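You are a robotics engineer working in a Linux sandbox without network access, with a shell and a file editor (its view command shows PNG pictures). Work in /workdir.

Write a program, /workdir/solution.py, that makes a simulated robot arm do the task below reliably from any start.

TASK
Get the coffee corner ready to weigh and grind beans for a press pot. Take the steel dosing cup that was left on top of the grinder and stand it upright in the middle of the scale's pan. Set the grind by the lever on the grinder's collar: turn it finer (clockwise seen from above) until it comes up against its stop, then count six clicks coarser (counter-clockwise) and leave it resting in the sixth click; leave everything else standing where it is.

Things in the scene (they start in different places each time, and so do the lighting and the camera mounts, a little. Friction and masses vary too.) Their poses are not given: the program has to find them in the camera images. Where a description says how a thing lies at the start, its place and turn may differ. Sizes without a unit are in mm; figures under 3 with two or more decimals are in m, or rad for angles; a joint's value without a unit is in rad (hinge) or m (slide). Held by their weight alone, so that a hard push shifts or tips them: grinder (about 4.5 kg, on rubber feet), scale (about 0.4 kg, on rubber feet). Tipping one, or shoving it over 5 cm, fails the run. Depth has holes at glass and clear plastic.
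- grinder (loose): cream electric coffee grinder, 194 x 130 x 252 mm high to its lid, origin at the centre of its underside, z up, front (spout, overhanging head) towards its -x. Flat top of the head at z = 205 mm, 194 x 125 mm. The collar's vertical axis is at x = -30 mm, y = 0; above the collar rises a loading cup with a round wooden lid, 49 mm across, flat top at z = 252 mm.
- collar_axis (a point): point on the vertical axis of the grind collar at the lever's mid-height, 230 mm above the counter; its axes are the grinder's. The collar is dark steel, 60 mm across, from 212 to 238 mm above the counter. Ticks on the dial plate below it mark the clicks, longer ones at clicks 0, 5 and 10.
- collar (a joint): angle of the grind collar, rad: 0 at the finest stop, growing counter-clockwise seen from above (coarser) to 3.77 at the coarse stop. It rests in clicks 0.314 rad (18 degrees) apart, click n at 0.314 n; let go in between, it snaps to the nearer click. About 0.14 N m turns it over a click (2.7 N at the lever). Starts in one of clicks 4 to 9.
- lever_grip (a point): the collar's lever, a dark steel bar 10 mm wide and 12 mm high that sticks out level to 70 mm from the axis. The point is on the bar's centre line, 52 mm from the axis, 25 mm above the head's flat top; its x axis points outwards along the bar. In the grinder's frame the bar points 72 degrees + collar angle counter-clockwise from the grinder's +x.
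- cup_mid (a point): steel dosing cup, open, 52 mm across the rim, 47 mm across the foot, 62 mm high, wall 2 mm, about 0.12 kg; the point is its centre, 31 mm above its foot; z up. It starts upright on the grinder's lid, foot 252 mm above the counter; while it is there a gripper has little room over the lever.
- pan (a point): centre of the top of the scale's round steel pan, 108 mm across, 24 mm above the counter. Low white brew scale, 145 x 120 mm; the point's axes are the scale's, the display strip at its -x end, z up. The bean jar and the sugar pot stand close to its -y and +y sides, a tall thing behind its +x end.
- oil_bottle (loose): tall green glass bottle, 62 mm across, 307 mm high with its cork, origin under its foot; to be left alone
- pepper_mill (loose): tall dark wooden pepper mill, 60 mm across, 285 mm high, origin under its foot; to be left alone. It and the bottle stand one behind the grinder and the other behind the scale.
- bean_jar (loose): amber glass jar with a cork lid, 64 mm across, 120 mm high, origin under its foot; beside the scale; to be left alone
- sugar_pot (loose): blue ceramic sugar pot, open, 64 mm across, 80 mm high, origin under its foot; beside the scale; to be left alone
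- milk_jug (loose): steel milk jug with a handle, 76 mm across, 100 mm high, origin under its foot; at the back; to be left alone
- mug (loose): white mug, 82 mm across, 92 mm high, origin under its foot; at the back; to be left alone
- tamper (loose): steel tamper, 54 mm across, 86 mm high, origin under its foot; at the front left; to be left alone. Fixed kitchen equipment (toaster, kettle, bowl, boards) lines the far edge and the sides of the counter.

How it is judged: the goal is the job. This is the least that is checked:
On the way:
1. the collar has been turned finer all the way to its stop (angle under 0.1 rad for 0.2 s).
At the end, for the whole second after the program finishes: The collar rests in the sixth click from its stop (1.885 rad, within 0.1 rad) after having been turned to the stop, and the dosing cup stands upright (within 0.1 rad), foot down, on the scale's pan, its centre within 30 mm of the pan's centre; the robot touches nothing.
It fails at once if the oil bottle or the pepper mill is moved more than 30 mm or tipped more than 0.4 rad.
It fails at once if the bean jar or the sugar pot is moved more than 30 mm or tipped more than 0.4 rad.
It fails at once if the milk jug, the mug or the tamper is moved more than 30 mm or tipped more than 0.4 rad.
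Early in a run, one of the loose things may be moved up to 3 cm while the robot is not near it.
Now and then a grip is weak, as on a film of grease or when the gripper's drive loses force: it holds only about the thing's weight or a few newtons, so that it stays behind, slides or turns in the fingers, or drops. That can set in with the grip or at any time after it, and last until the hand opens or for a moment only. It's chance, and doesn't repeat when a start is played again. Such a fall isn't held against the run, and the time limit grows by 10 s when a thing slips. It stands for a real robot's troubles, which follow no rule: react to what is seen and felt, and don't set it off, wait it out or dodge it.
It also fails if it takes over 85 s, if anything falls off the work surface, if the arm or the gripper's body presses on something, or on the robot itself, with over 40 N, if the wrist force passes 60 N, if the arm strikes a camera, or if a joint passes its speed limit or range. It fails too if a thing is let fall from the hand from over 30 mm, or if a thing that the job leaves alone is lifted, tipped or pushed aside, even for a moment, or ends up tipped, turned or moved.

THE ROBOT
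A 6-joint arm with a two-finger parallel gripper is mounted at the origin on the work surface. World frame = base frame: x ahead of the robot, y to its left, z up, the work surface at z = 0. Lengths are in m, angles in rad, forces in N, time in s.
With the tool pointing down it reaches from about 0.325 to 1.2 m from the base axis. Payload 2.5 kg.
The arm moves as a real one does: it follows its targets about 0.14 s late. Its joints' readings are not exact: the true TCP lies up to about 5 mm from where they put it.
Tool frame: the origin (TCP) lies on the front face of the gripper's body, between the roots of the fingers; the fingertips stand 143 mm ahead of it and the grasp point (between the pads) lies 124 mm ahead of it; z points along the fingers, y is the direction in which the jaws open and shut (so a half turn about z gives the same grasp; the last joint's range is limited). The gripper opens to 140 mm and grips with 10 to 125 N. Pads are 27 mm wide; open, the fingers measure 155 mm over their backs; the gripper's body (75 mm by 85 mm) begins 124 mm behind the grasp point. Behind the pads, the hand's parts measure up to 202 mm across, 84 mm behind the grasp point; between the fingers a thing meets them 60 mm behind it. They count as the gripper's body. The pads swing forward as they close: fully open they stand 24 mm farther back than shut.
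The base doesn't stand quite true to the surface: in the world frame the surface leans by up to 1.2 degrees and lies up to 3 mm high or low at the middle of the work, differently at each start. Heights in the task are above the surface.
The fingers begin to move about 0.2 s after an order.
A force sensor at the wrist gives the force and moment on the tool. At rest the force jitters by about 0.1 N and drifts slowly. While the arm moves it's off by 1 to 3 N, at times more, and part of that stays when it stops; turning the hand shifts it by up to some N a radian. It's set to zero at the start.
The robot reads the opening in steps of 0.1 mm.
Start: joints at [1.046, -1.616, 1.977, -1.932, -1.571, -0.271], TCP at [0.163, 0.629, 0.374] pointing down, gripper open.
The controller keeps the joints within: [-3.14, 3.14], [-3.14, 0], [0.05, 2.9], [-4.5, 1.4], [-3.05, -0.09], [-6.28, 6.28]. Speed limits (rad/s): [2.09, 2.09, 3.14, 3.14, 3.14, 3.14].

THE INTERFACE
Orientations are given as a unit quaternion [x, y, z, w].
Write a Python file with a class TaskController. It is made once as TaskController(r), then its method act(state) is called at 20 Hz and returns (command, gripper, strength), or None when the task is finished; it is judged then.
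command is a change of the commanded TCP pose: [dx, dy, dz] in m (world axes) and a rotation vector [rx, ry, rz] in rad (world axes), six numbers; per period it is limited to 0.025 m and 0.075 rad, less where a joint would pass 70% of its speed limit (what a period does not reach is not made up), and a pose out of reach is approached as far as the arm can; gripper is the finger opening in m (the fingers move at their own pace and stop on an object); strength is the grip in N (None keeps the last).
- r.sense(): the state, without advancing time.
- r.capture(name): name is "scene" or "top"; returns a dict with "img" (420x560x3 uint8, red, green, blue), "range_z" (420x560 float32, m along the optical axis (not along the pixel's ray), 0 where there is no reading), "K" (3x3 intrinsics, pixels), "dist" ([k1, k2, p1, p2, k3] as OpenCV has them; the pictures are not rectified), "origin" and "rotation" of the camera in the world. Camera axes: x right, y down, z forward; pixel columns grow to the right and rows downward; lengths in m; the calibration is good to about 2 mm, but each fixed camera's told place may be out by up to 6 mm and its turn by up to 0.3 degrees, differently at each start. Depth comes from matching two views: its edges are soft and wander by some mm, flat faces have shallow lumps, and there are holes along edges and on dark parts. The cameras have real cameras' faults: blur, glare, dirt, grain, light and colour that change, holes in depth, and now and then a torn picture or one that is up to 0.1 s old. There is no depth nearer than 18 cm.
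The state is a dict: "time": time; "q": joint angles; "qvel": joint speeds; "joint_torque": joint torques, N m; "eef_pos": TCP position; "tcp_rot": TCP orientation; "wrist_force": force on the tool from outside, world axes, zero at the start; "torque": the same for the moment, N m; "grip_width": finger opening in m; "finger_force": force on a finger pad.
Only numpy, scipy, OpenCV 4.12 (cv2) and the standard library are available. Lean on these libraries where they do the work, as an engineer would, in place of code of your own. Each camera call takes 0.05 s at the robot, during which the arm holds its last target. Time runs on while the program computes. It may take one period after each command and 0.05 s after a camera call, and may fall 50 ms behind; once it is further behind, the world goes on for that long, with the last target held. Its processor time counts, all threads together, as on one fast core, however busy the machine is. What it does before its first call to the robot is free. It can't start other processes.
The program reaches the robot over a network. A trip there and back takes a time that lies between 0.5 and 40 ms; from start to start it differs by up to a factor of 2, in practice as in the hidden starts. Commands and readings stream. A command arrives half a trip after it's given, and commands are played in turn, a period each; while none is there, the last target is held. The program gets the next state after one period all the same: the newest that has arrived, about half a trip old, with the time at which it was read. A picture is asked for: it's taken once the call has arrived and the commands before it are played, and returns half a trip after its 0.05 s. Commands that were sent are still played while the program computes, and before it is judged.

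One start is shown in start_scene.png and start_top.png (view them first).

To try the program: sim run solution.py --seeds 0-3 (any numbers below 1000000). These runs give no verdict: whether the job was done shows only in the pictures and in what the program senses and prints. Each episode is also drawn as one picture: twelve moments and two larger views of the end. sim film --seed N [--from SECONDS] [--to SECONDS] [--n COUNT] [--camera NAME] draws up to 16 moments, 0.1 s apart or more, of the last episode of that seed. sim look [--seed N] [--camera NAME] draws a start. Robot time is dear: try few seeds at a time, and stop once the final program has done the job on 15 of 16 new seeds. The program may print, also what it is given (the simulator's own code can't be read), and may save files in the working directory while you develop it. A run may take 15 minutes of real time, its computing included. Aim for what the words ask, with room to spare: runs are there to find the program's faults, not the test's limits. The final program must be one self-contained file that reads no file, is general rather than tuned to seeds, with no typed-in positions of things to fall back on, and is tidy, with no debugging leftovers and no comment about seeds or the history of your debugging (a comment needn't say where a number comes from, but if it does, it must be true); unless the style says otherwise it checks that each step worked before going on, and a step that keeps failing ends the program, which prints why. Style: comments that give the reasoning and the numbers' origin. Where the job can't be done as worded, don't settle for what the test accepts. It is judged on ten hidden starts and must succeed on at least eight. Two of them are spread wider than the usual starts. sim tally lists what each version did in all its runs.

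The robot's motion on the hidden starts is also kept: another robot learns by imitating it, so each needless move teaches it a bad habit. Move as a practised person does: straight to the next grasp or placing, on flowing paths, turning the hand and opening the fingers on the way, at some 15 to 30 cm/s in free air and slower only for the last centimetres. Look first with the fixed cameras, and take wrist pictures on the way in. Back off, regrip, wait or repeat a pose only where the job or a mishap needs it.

View /workdir/start_scene.png

View /workdir/start_top.png

```bash
cd /workdir; ls -la; sim --help; sim run --help; sim look --help; sim film --help; nproc; python3 -c "import cv2,scipy,numpy;print(cv2.__version__,scipy.__version__,numpy.__version__)"; python3 -c "import matplotlib"
```

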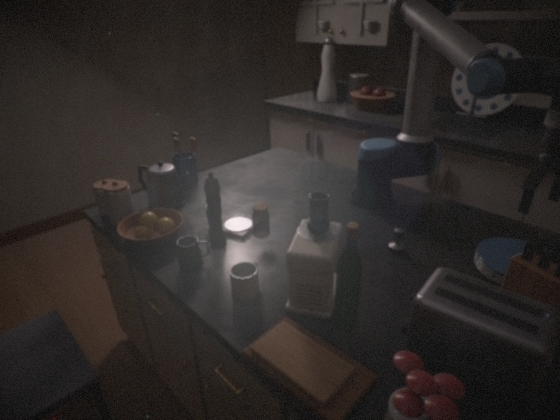

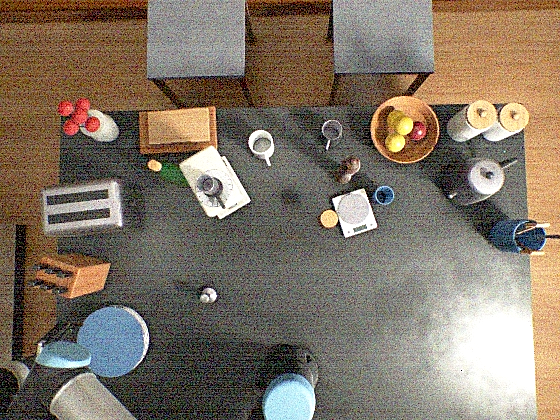

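```text
total 948
drwxr-xr-x  3 agent agent   4096 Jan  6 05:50 .
drwxr-xr-x 23 root  root    4096 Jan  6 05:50 ..
drwxr-xr-x  2 agent agent   4096 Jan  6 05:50 pics
-rw-r--r--  1 agent agent 333035 Jan  1  1970 start_scene.png
-rw-r--r--  1 agent agent 620784 Jan  1  1970 start_top.png
usage: sim [-h] {run,look,film,tally} ...

positional arguments:
  {run,look,film,tally}

options:
  -h, --help            show this help message and exit
usage: sim run [-h] [--seeds SEEDS] [--film] program

positional arguments:
  program

options:
  -h, --help     show this help message and exit
  --seeds SEEDS
  --film
usage: sim look [-h] [--seed SEED] [--camera CAMERA]

options:
  -h, --help       show this help message and exit
  --seed SEED
  --camera CAMERA
usage: sim film [-h] [--seed SEED] [--from START] [--to STOP] [--n N]
                [--camera CAMERA]

options:
  -h, --help       show this help message and exit
  --seed SEED
  --from START
  --to STOP
  --n N
  --camera CAMERA
4
4.12.0 1.16.1 2.3.5
Traceback (most recent call last):
  File "<string>", line 1, in <module>
    import matplotlib
ModuleNotFoundError: No module named 'matplotlib'
```

```bash
cd /workdir; mkdir -p dev data; cat > dev/grab.py <<'E'
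import numpy as np, pickle, time, os
class TaskController:
    def __init__(s, r):
        s.r=r
        d={'state':r.sense(),'top':[],'scene':[]}
        for i in range(4):
            d['top'].append(r.capture('top')); d['scene'].append(r.capture('scene'))
        print(r.sense())
        n=len([f for f in os.listdir('/workdir/data') if f.startswith('g')])
        pickle.dump(d,open('/workdir/data/g%d_%d.pkl'%(n,os.getpid()),'wb'))
        for c in ('top','scene'): print({k:v for k,v in d[c][0].items() if k not in('img','range_z')})
    def act(s, st): return None
E
time sim run dev/grab.py --seeds 0-1; ls data pics
```

```text
seed 0: ran (1.78 s)
  peaks (forces smoothed over 0.04 s; joint_speed as a share of its limit): {'wrist_N': 0.03, 'joint_speed': 0.0}
  printed:
    {'time': 0.4833, 'q': array([ 1.04599909, -1.61629981,  1.97740075, -1.93189767, -1.57080015,
           -0.27099755]), 'qvel': array([ 0.0009401 ,  0.00058308,  0.00061796,  0.0001777 , -0.00036243,
            0.00104357]), 'joint_torque': array([ 5.53491913e-02, -4.09348290e+01, -4.46271165e+01, -4.24823478e+00,
           -1.47185598e-02,  1.42921456e-03]), 'eef_pos': array([0.16321217, 0.62918868, 0.37431272]), 'tcp_rot': array([7.90912045e-01, 6.11929847e-01, 9.04848751e-07, 1.69566418e-06]), 'wrist_force': array([ 0.03447509, -0.17669378, -0.19469448]), 'torque': array([-0.00356825,  0.00277183,  0.00307245]), 'finger_force': 0.0, 'grip_width': 0.14}
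    {'K': array([[377.475     ,   0.        , 287.94083333],
           [  0.        , 377.06666667, 210.025     ],
           [  0.        ,   0.        ,   1.        ]]), 'dist': array([-5.457e-02,  6.415e-02,  2.800e-04, -1.000e-05, -2.073e-02]), 'origin': array([ 0.50242189, -0.03566202,  1.31803657]), 'rotation': array([-0.70401224,  0.70941882, -0.02009309,  0.0262291 ])}
    {'K': array([[376.075,   0.   , 280.375],
           [  0.   , 375.9  , 209.85 ],
           [  0.   ,   0.   ,   1.   ]]), 'dist': array([-0.028 ,  0.0185,  0.    ,  0.    ,  0.    ]), 'origin': array([1.29443866, 0.80903175, 0.75816883]), 'rotation': array([ 0.29850839,  0.80403285, -0.4786237 , -0.18799806])}
seed 1: ran (1.79 s)
  peaks (forces smoothed over 0.04 s; joint_speed as a share of its limit): {'wrist_N': 0.02, 'joint_speed': 0.0}
  printed:
    {'time': 0.4917, 'q': array([ 1.04600041, -1.61630271,  1.9774022 , -1.93190005, -1.57079981,
           -0.27099838]), 'qvel': array([ 9.02636445e-04,  9.10835667e-05,  5.81916596e-04, -3.28041428e-04,
           -7.56335070e-04, -1.52080843e-03]), 'joint_torque': array([-8.85443162e-01, -3.94382771e+01, -4.49440851e+01, -4.28964797e+00,
           -3.52548868e-02, -4.10463862e-03]), 'eef_pos': array([0.16321095, 0.62918837, 0.37431388]), 'tcp_rot': array([7.90911387e-01, 6.11930697e-01, 2.61728136e-06, 8.14340414e-07]), 'wrist_force': array([-0.00666032, -0.19765135, -0.15726355]), 'torque': array([-0.0047748 , -0.00213774, -0.00395544]), 'finger_force': 0.0, 'grip_width': 0.14}
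    {'K': array([[377.475     ,   0.        , 287.94083333],
           [  0.        , 377.06666667, 210.025     ],
           [  0.        ,   0.        ,   1.        ]]), 'dist': array([-5.457e-02,  6.415e-02,  2.800e-04, -1.000e-05, -2.073e-02]), 'origin': array([ 0.50661313, -0.00895007,  1.33766034]), 'rotation': array([-0.69962276,  0.71389733, -0.02090089,  0.02101779])}
    {'K': array([[376.075,   0.   , 280.375],
           [  0.   , 375.9  , 209.85 ],
           [  0.   ,   0.   ,   1.   ]]), 'dist': array([-0.028 ,  0.0185,  0.    ,  0.    ,  0.    ]), 'origin': array([1.30857199, 0.79677581, 0.69500464]), 'rotation': array([ 0.3024028 ,  0.7928982 , -0.49025472, -0.19878455])}
2 run
data:
g0_868.pkl
g1_867.pkl

pics:

real	0m7.570s
user	0m0.025s
sys	0m0.009s
```

```bash
cd /workdir; mv data/g0_* data/s0.pkl; mv data/g1_* data/s1.pkl
for s in 2 3 4 5 6 7 8 9 10 11; do sim run dev/grab.py --seeds $s >/dev/null; mv data/g*.pkl data/s$s.pkl; done; ls data pics
cat > dev/common.py <<'E'
import numpy as np, cv2, pickle
from scipy.spatial.transform import Rotation as R
def load(s): return pickle.load(open('/workdir/data/s%d.pkl'%s,'rb'))
def cloud(c,z=None):
    h,w=c['range_z'].shape
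    uv=np.stack(np.meshgrid(np.arange(w),np.arange(h)),-1).reshape(-1,1,2).astype(np.float32)
    n=cv2.undistortPoints(uv,c['K'],c['dist']).reshape(h,w,2)
    z=c['range_z'] if z is None else z
    P=np.dstack([n*z[...,None],z])@R.from_quat(c['rotation']).as_matrix().T+c['origin']
    P[z==0]=np.nan
    return P
E
cat > dev/v1.py <<'E'
import sys; sys.path.insert(0,'dev')
from common import *
s=int(sys.argv[1]); d=load(s)
rows=[]
for cam,(x0,x1,y0,y1) in (('top',(130,430,100,280)),('scene',(130,430,150,330))):
    c=d[cam][0]; im=np.mean([k['img'] for k in d[cam]],0); im=np.clip(im*(230/np.percentile(im[y0:y1,x0:x1],99)),0,255).astype(np.uint8)[...,::-1]
    P=cloud(c); h=cv2.applyColorMap(np.clip(np.nan_to_num(P[...,2]+.02)/.35*255,0,255).astype(np.uint8),cv2.COLORMAP_TURBO); h[c['range_z']==0]=0
    rows.append(np.hstack([cv2.resize(a[y0:y1,x0:x1],None,fx=3,fy=3,interpolation=i) for a,i in((im,cv2.INTER_CUBIC),(h,0))]))
cv2.imwrite('dev/o%d.png'%s,np.vstack(rows))
E
for s in 0 1 2; do python3 dev/v1.py $s; done
```

View /workdir/dev/o0.png

View /workdir/dev/o1.png

```text
data:
s0.pkl
s1.pkl
s10.pkl
s11.pkl
s2.pkl
s3.pkl
s4.pkl
s5.pkl
s6.pkl
s7.pkl
s8.pkl
s9.pkl

pics:
```

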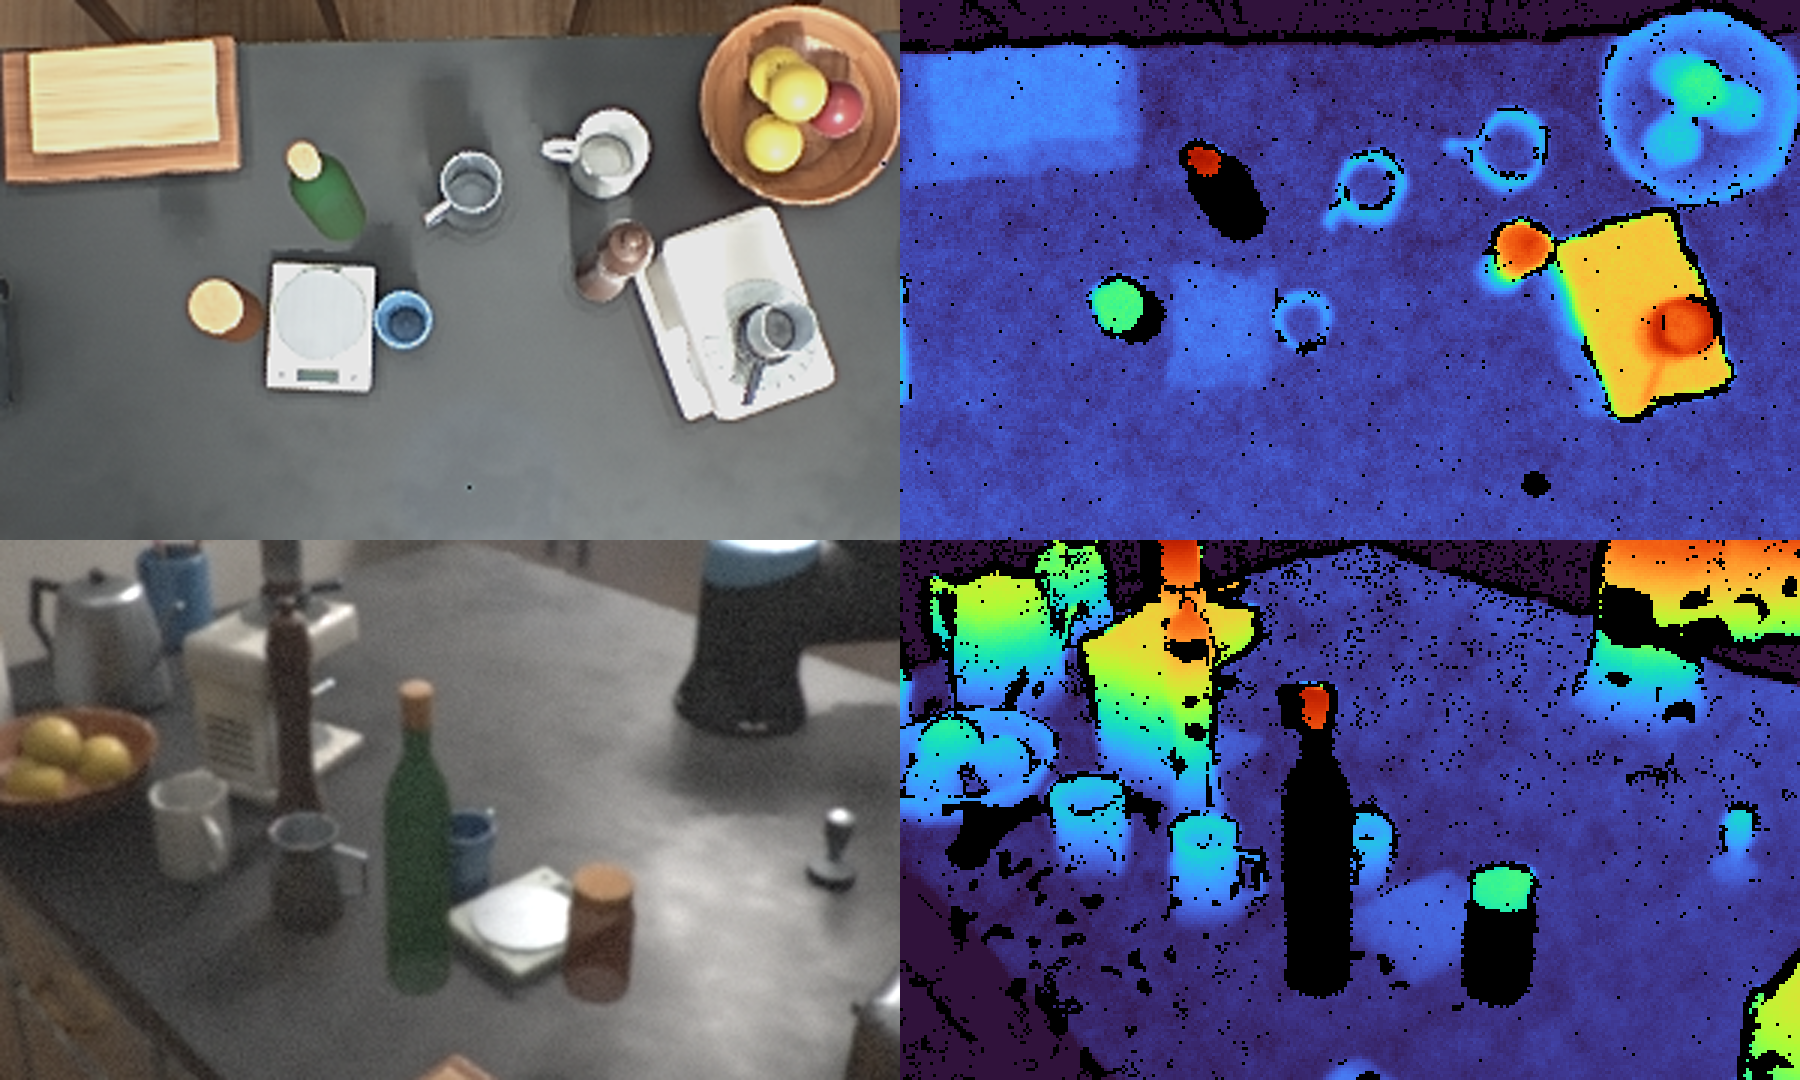

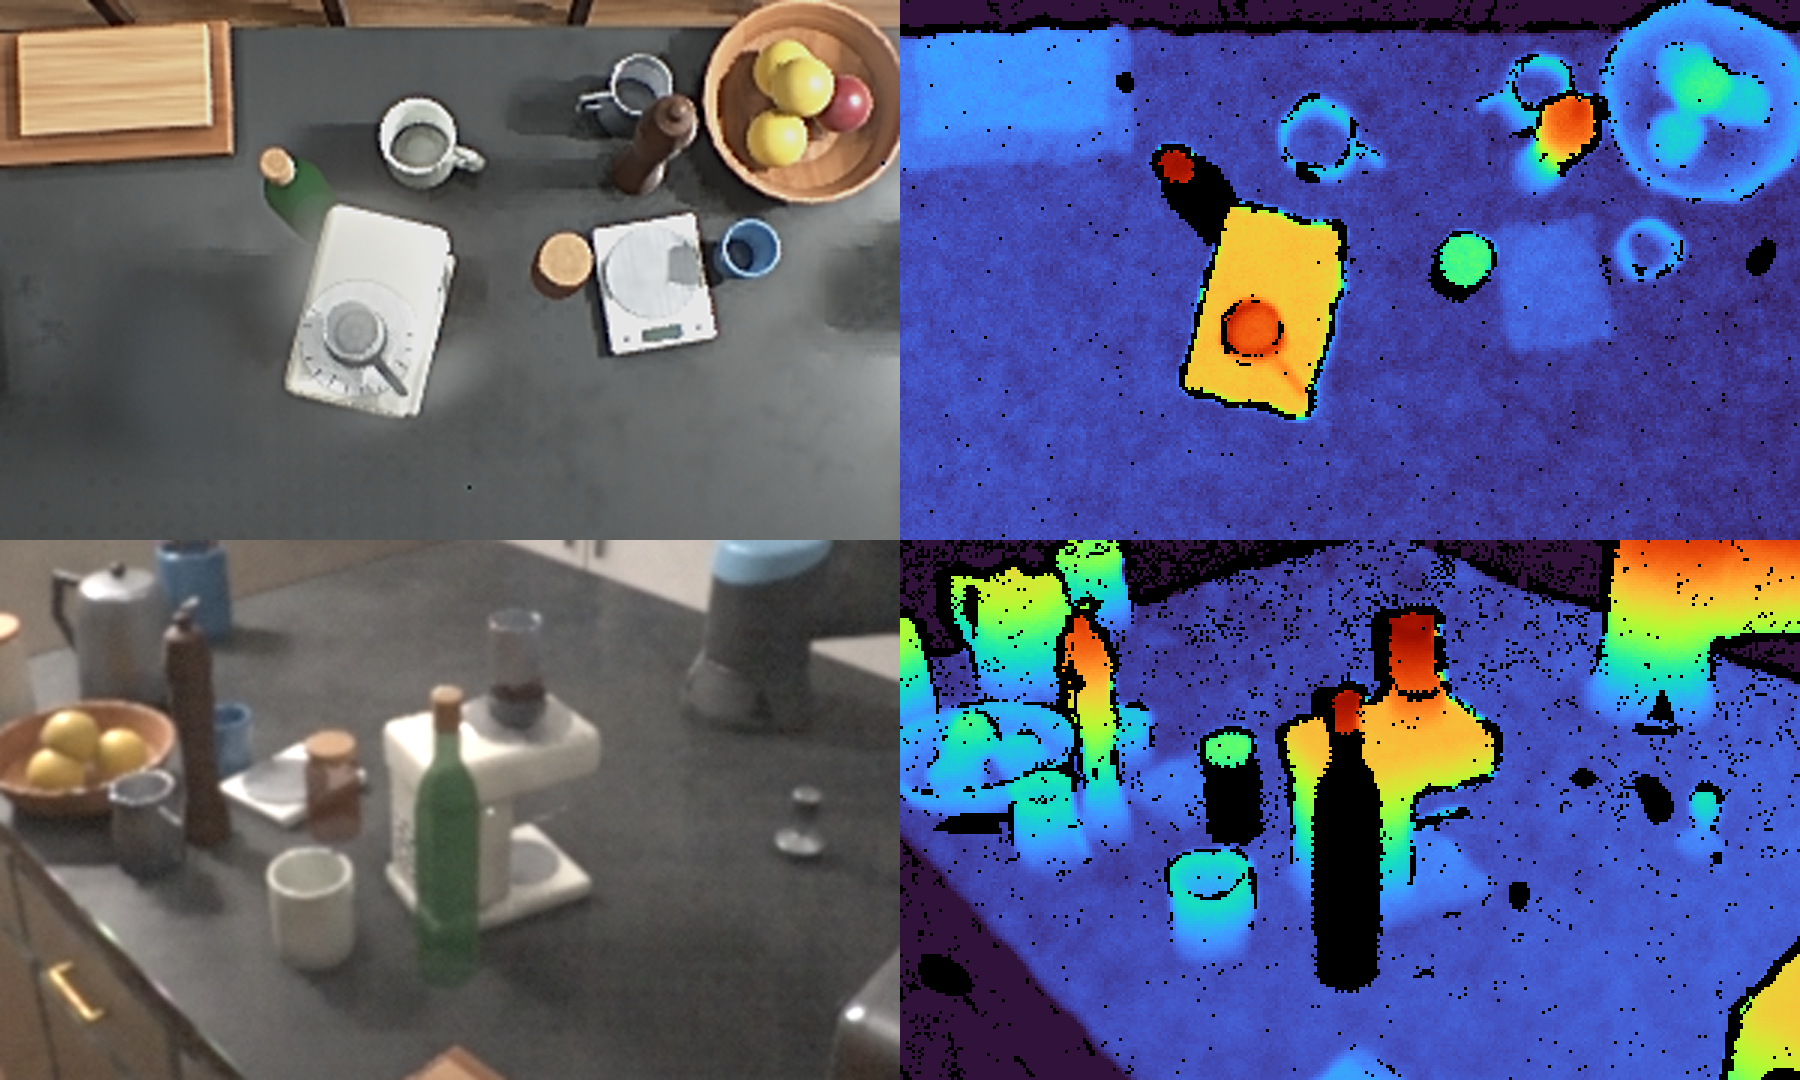

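```bash
cd /workdir; cat > dev/v2.py <<'E'
import sys; sys.path.insert(0,'dev')
from common import *
T=[]
for s in range(12):
    d=load(s); im=d['top'][0]['img'][90:290,130:440,::-1]
    T.append(cv2.resize(im,None,fx=2,fy=2,interpolation=cv2.INTER_CUBIC))
cv2.imwrite('dev/all.png',np.vstack([np.hstack(T[i:i+3]) for i in range(0,12,3)]))
E
python3 dev/v2.py; sim look --seed 1; ls pics
```

View /workdir/dev/all.png

```text
picture: /workdir/pics/look_1.png
look_1.png
```

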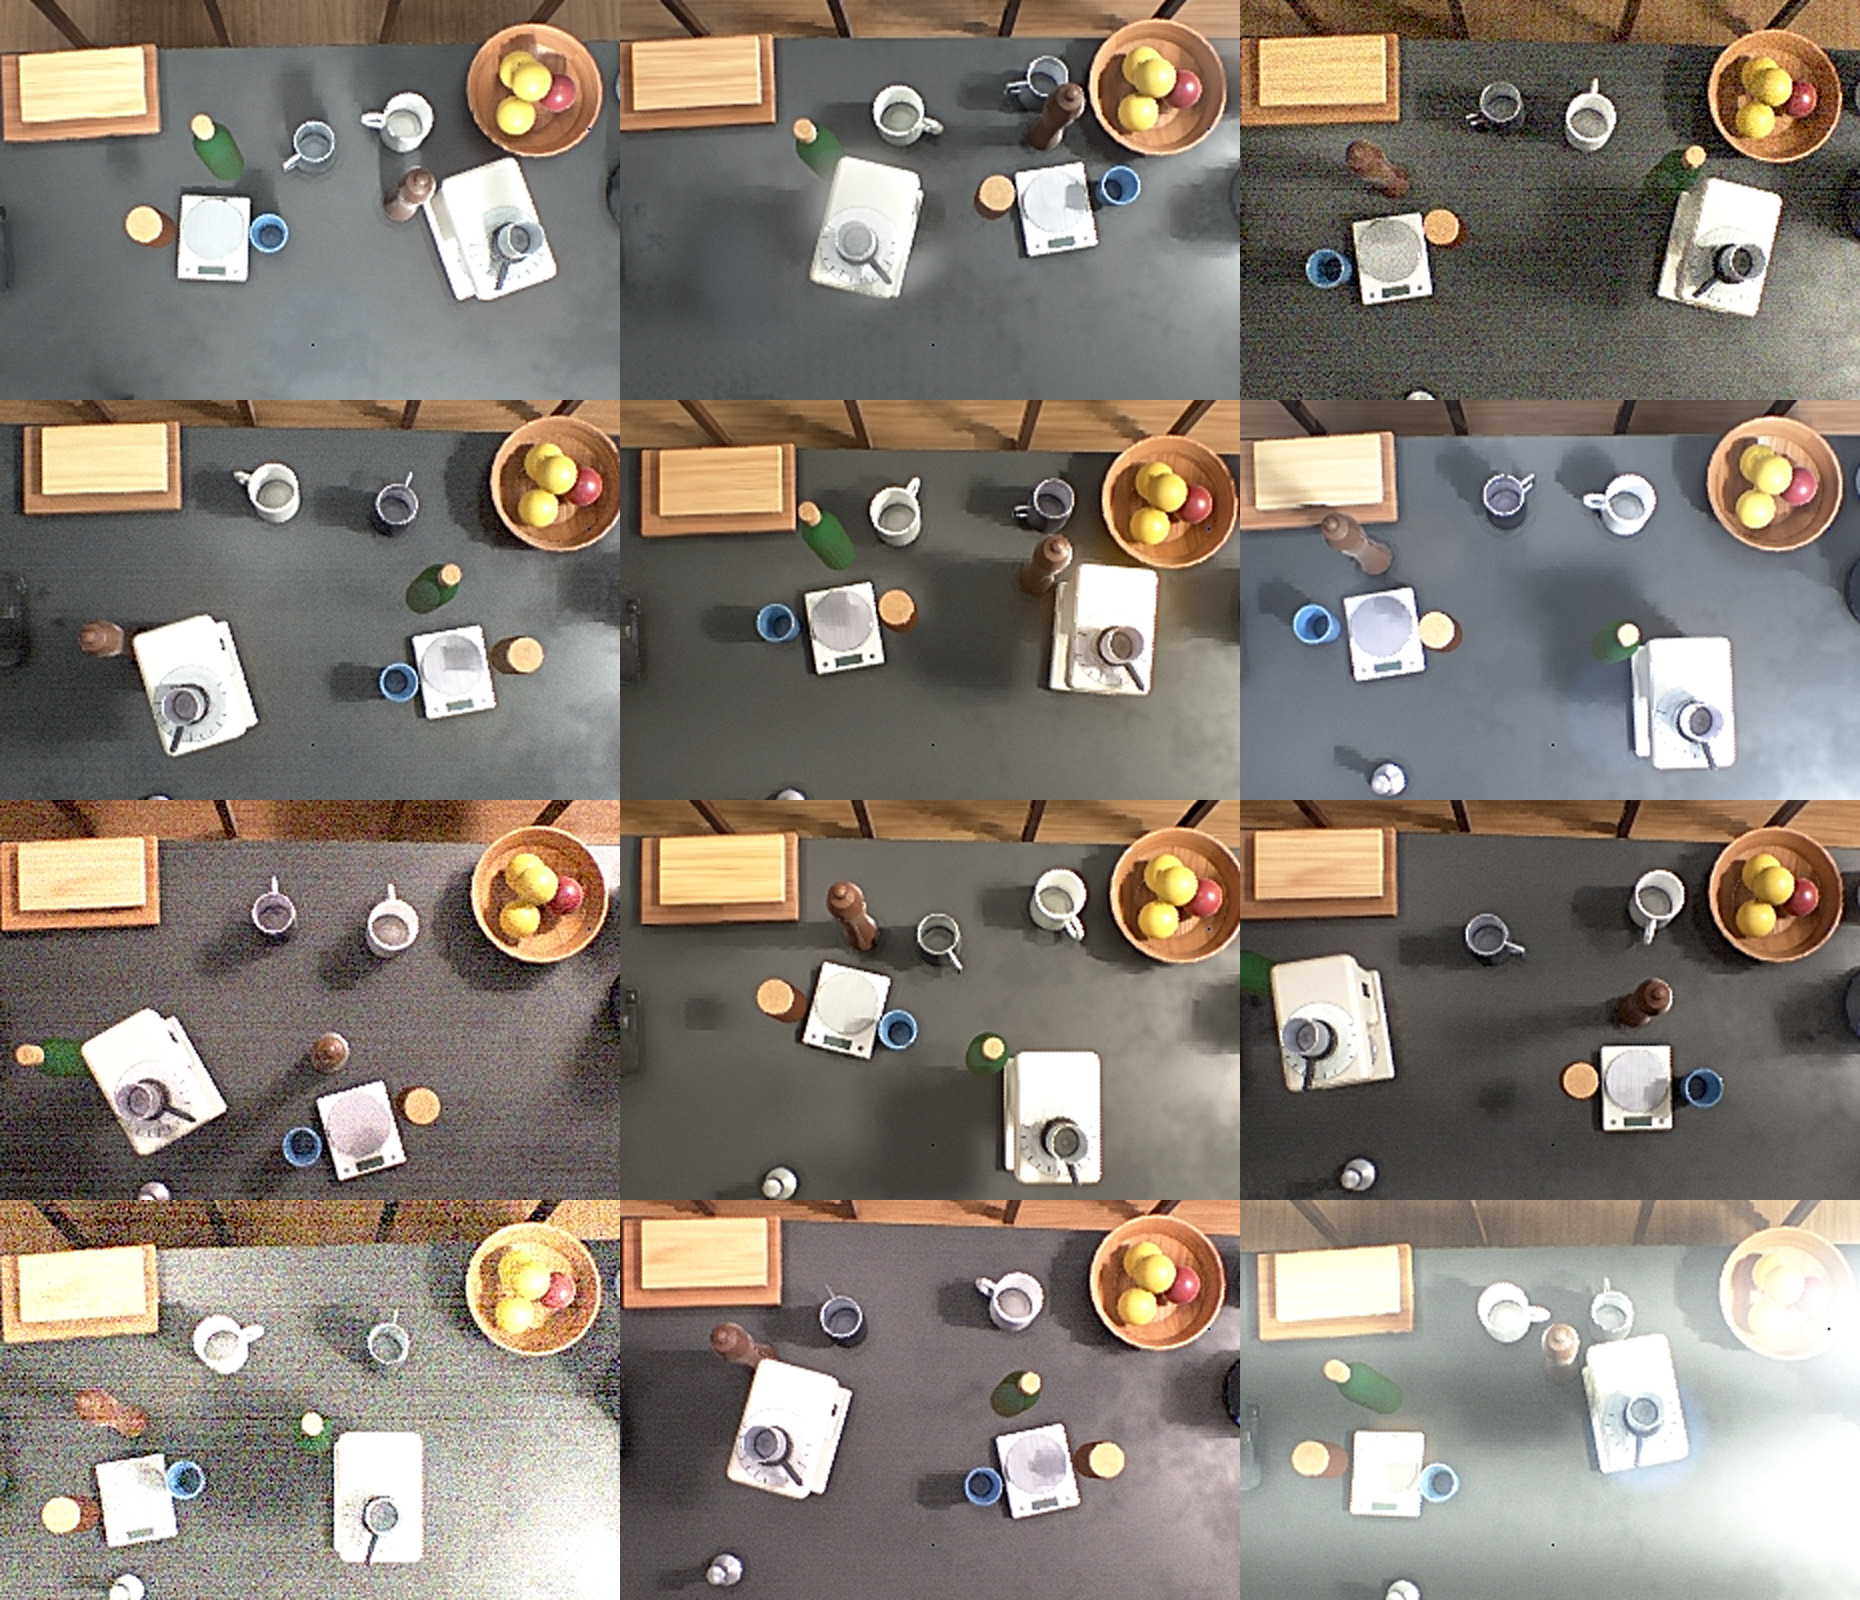

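View /workdir/pics/look_1.png

```bash
cd /workdir; sim look --seed 1 --camera xx; cat > dev/v3.py <<'E'
import sys; sys.path.insert(0,'dev')
from common import *
T=[]
for s in range(12):
    d=load(s); c=d['top'][0]; P=cloud(c)
    h=cv2.applyColorMap(np.clip(np.nan_to_num(P[...,2]+.02)/.35*255,0,255).astype(np.uint8),cv2.COLORMAP_TURBO); h[c['range_z']==0]=0
    T.append(cv2.resize(h[90:290,130:440],None,fx=2,fy=2,interpolation=0))
cv2.imwrite('dev/all.png',np.vstack([np.hstack(T[i:i+3]) for i in range(0,12,3)]))
E
python3 dev/v3.py
```

View /workdir/dev/all.png

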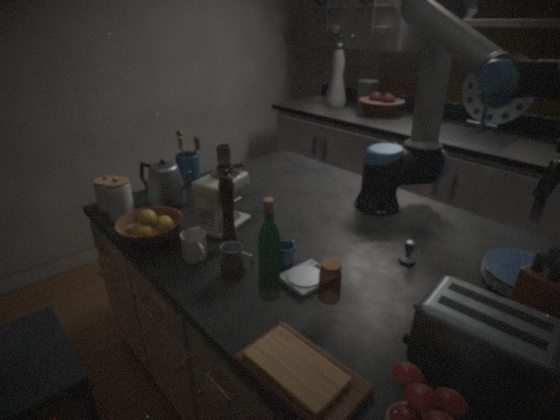

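```text
refused: cameras: scene, top
```

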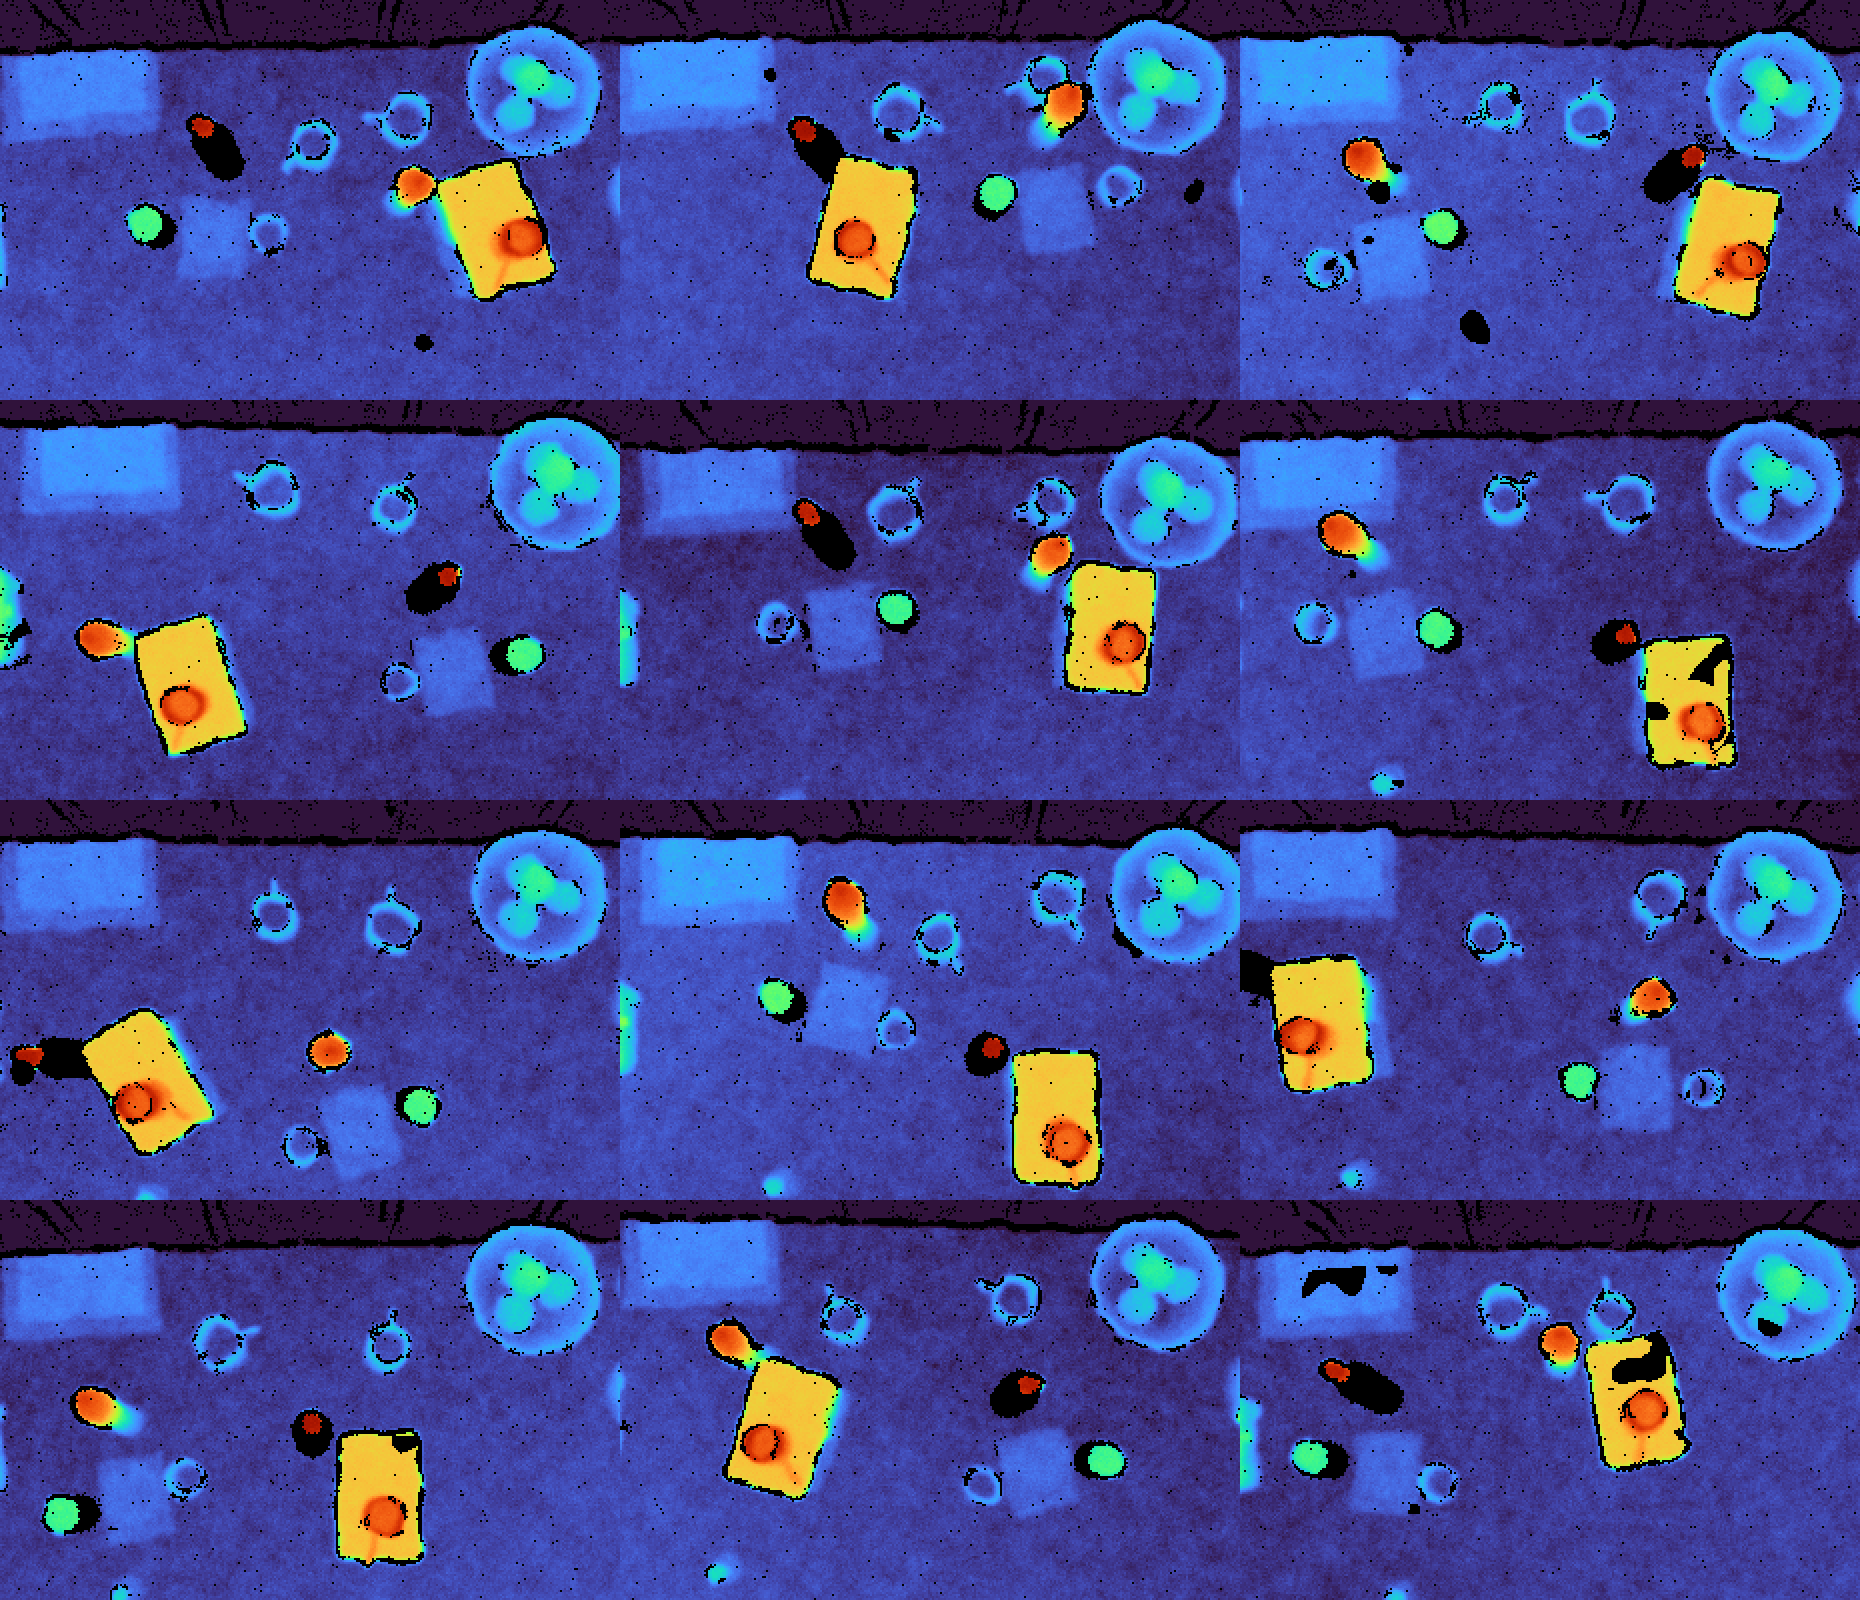

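```bash
cd /workdir; cat >> dev/common.py <<'E'
def plane(P):
    p=P[::4,::4].reshape(-1,3); p=p[np.isfinite(p[:,0])]
    p=p[(p[:,0]>.25)&(p[:,0]<.9)&(abs(p[:,1])<.5)&(abs(p[:,2])<.03)]
    A=np.c_[p[:,0]-.6,p[:,1],np.ones(len(p))]; m=np.ones(len(p),bool)
    for t in (.012,.006,.004,.004):
        k=np.linalg.lstsq(A[m],p[m,2],rcond=None)[0]; m=abs(A@k-p[:,2])<t
    return k,np.std((A@k-p[:,2])[m])
E
cat > dev/v4.py <<'E'
import sys; sys.path.insert(0,'dev')
from common import *
T=[]
for s in range(12):
    d=load(s); c=d['top'][0]; P=cloud(c); k,sd=plane(P); k2,sd2=plane(cloud(d['scene'][0]))
    H=P[...,2]-(k[0]*(P[...,0]-.6)+k[1]*P[...,1]+k[2])
    m=(abs(H-.205)<.01)&(abs(P[...,1])<.42)&(P[...,0]>.35)&(P[...,0]<.9)
    v,u=np.nonzero(m); u=int(np.median(u)); v=int(np.median(v))+10
    print(s,np.round(np.degrees(k[:2]),2),round(k[2]*1e3,1),round(sd*1e3,1),'scene',np.round(np.degrees(k2[:2]),2),round(k2[2]*1e3,1),round(sd2*1e3,1),'head',np.median(H[m]).round(4), 'tdiff',np.nanstd((cloud(d['top'][1])[...,2]-P[...,2])[250:300,250:350]).round(4))
    h=cv2.applyColorMap(np.clip(np.nan_to_num(H-.18)/.14*255,0,255).astype(np.uint8),cv2.COLORMAP_TURBO); h[c['range_z']==0]=0
    sl=np.s_[v-45:v+35,u-38:u+38]
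    T.append(np.hstack([cv2.resize(c['img'][...,::-1][sl],None,fx=4,fy=4,interpolation=cv2.INTER_CUBIC),cv2.resize(h[sl],None,fx=4,fy=4,interpolation=0)]))
cv2.imwrite('dev/all.png',np.vstack([np.hstack(T[i:i+3]) for i in range(0,12,3)]))
E
python3 dev/v4.py
```

View /workdir/dev/all.png

```text
0 [-0.93  0.19] 2.9 2.1 scene [-0.86  0.16] -4.4 2.0 head 0.2035 tdiff 0.0049
1 [0.03 0.72] 3.0 2.2 scene [-0.39  0.81] 10.4 2.0 head 0.204 tdiff 0.0048
2 [0.57 0.82] 8.0 2.2 scene [0.28 1.05] -10.5 2.0 head 0.2033 tdiff 0.0049
3 [1.17 0.14] 1.7 2.1 scene [1.25 0.19] -3.5 2.0 head 0.2038 tdiff 0.005
4 [-0.75 -0.23] -2.9 2.2 scene [-0.8  -0.14] 5.6 2.0 head 0.2042 tdiff 0.0051
5 [-0.11  0.98] -2.3 2.1 scene [-0.23  0.94] 1.3 2.0 head 0.2037 tdiff 0.0051
6 [-0.71 -0.07] 1.0 2.2 scene [-0.68  0.13] 4.0 2.0 head 0.2044 tdiff 0.0052
7 [0.76 0.87] 5.1 2.2 scene [0.33 0.95] 3.5 1.9 head 0.2033 tdiff 0.0052
8 [-0.3  -0.13] -1.4 2.2 scene [-0.27 -0.23] -2.0 2.0 head 0.2042 tdiff 0.005
9 [-0.68 -0.4 ] 1.4 2.2 scene [-0.68 -0.15] -4.9 1.9 head 0.2041 tdiff 0.0062
10 [-0.87  0.68] -0.2 2.2 scene [-0.8   0.39] -0.8 2.0 head 0.2039 tdiff 0.005
11 [ 0.19 -0.39] 0.1 2.1 scene [ 0.15 -0.53] -3.5 2.0 head 0.2042 tdiff 0.0049
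```

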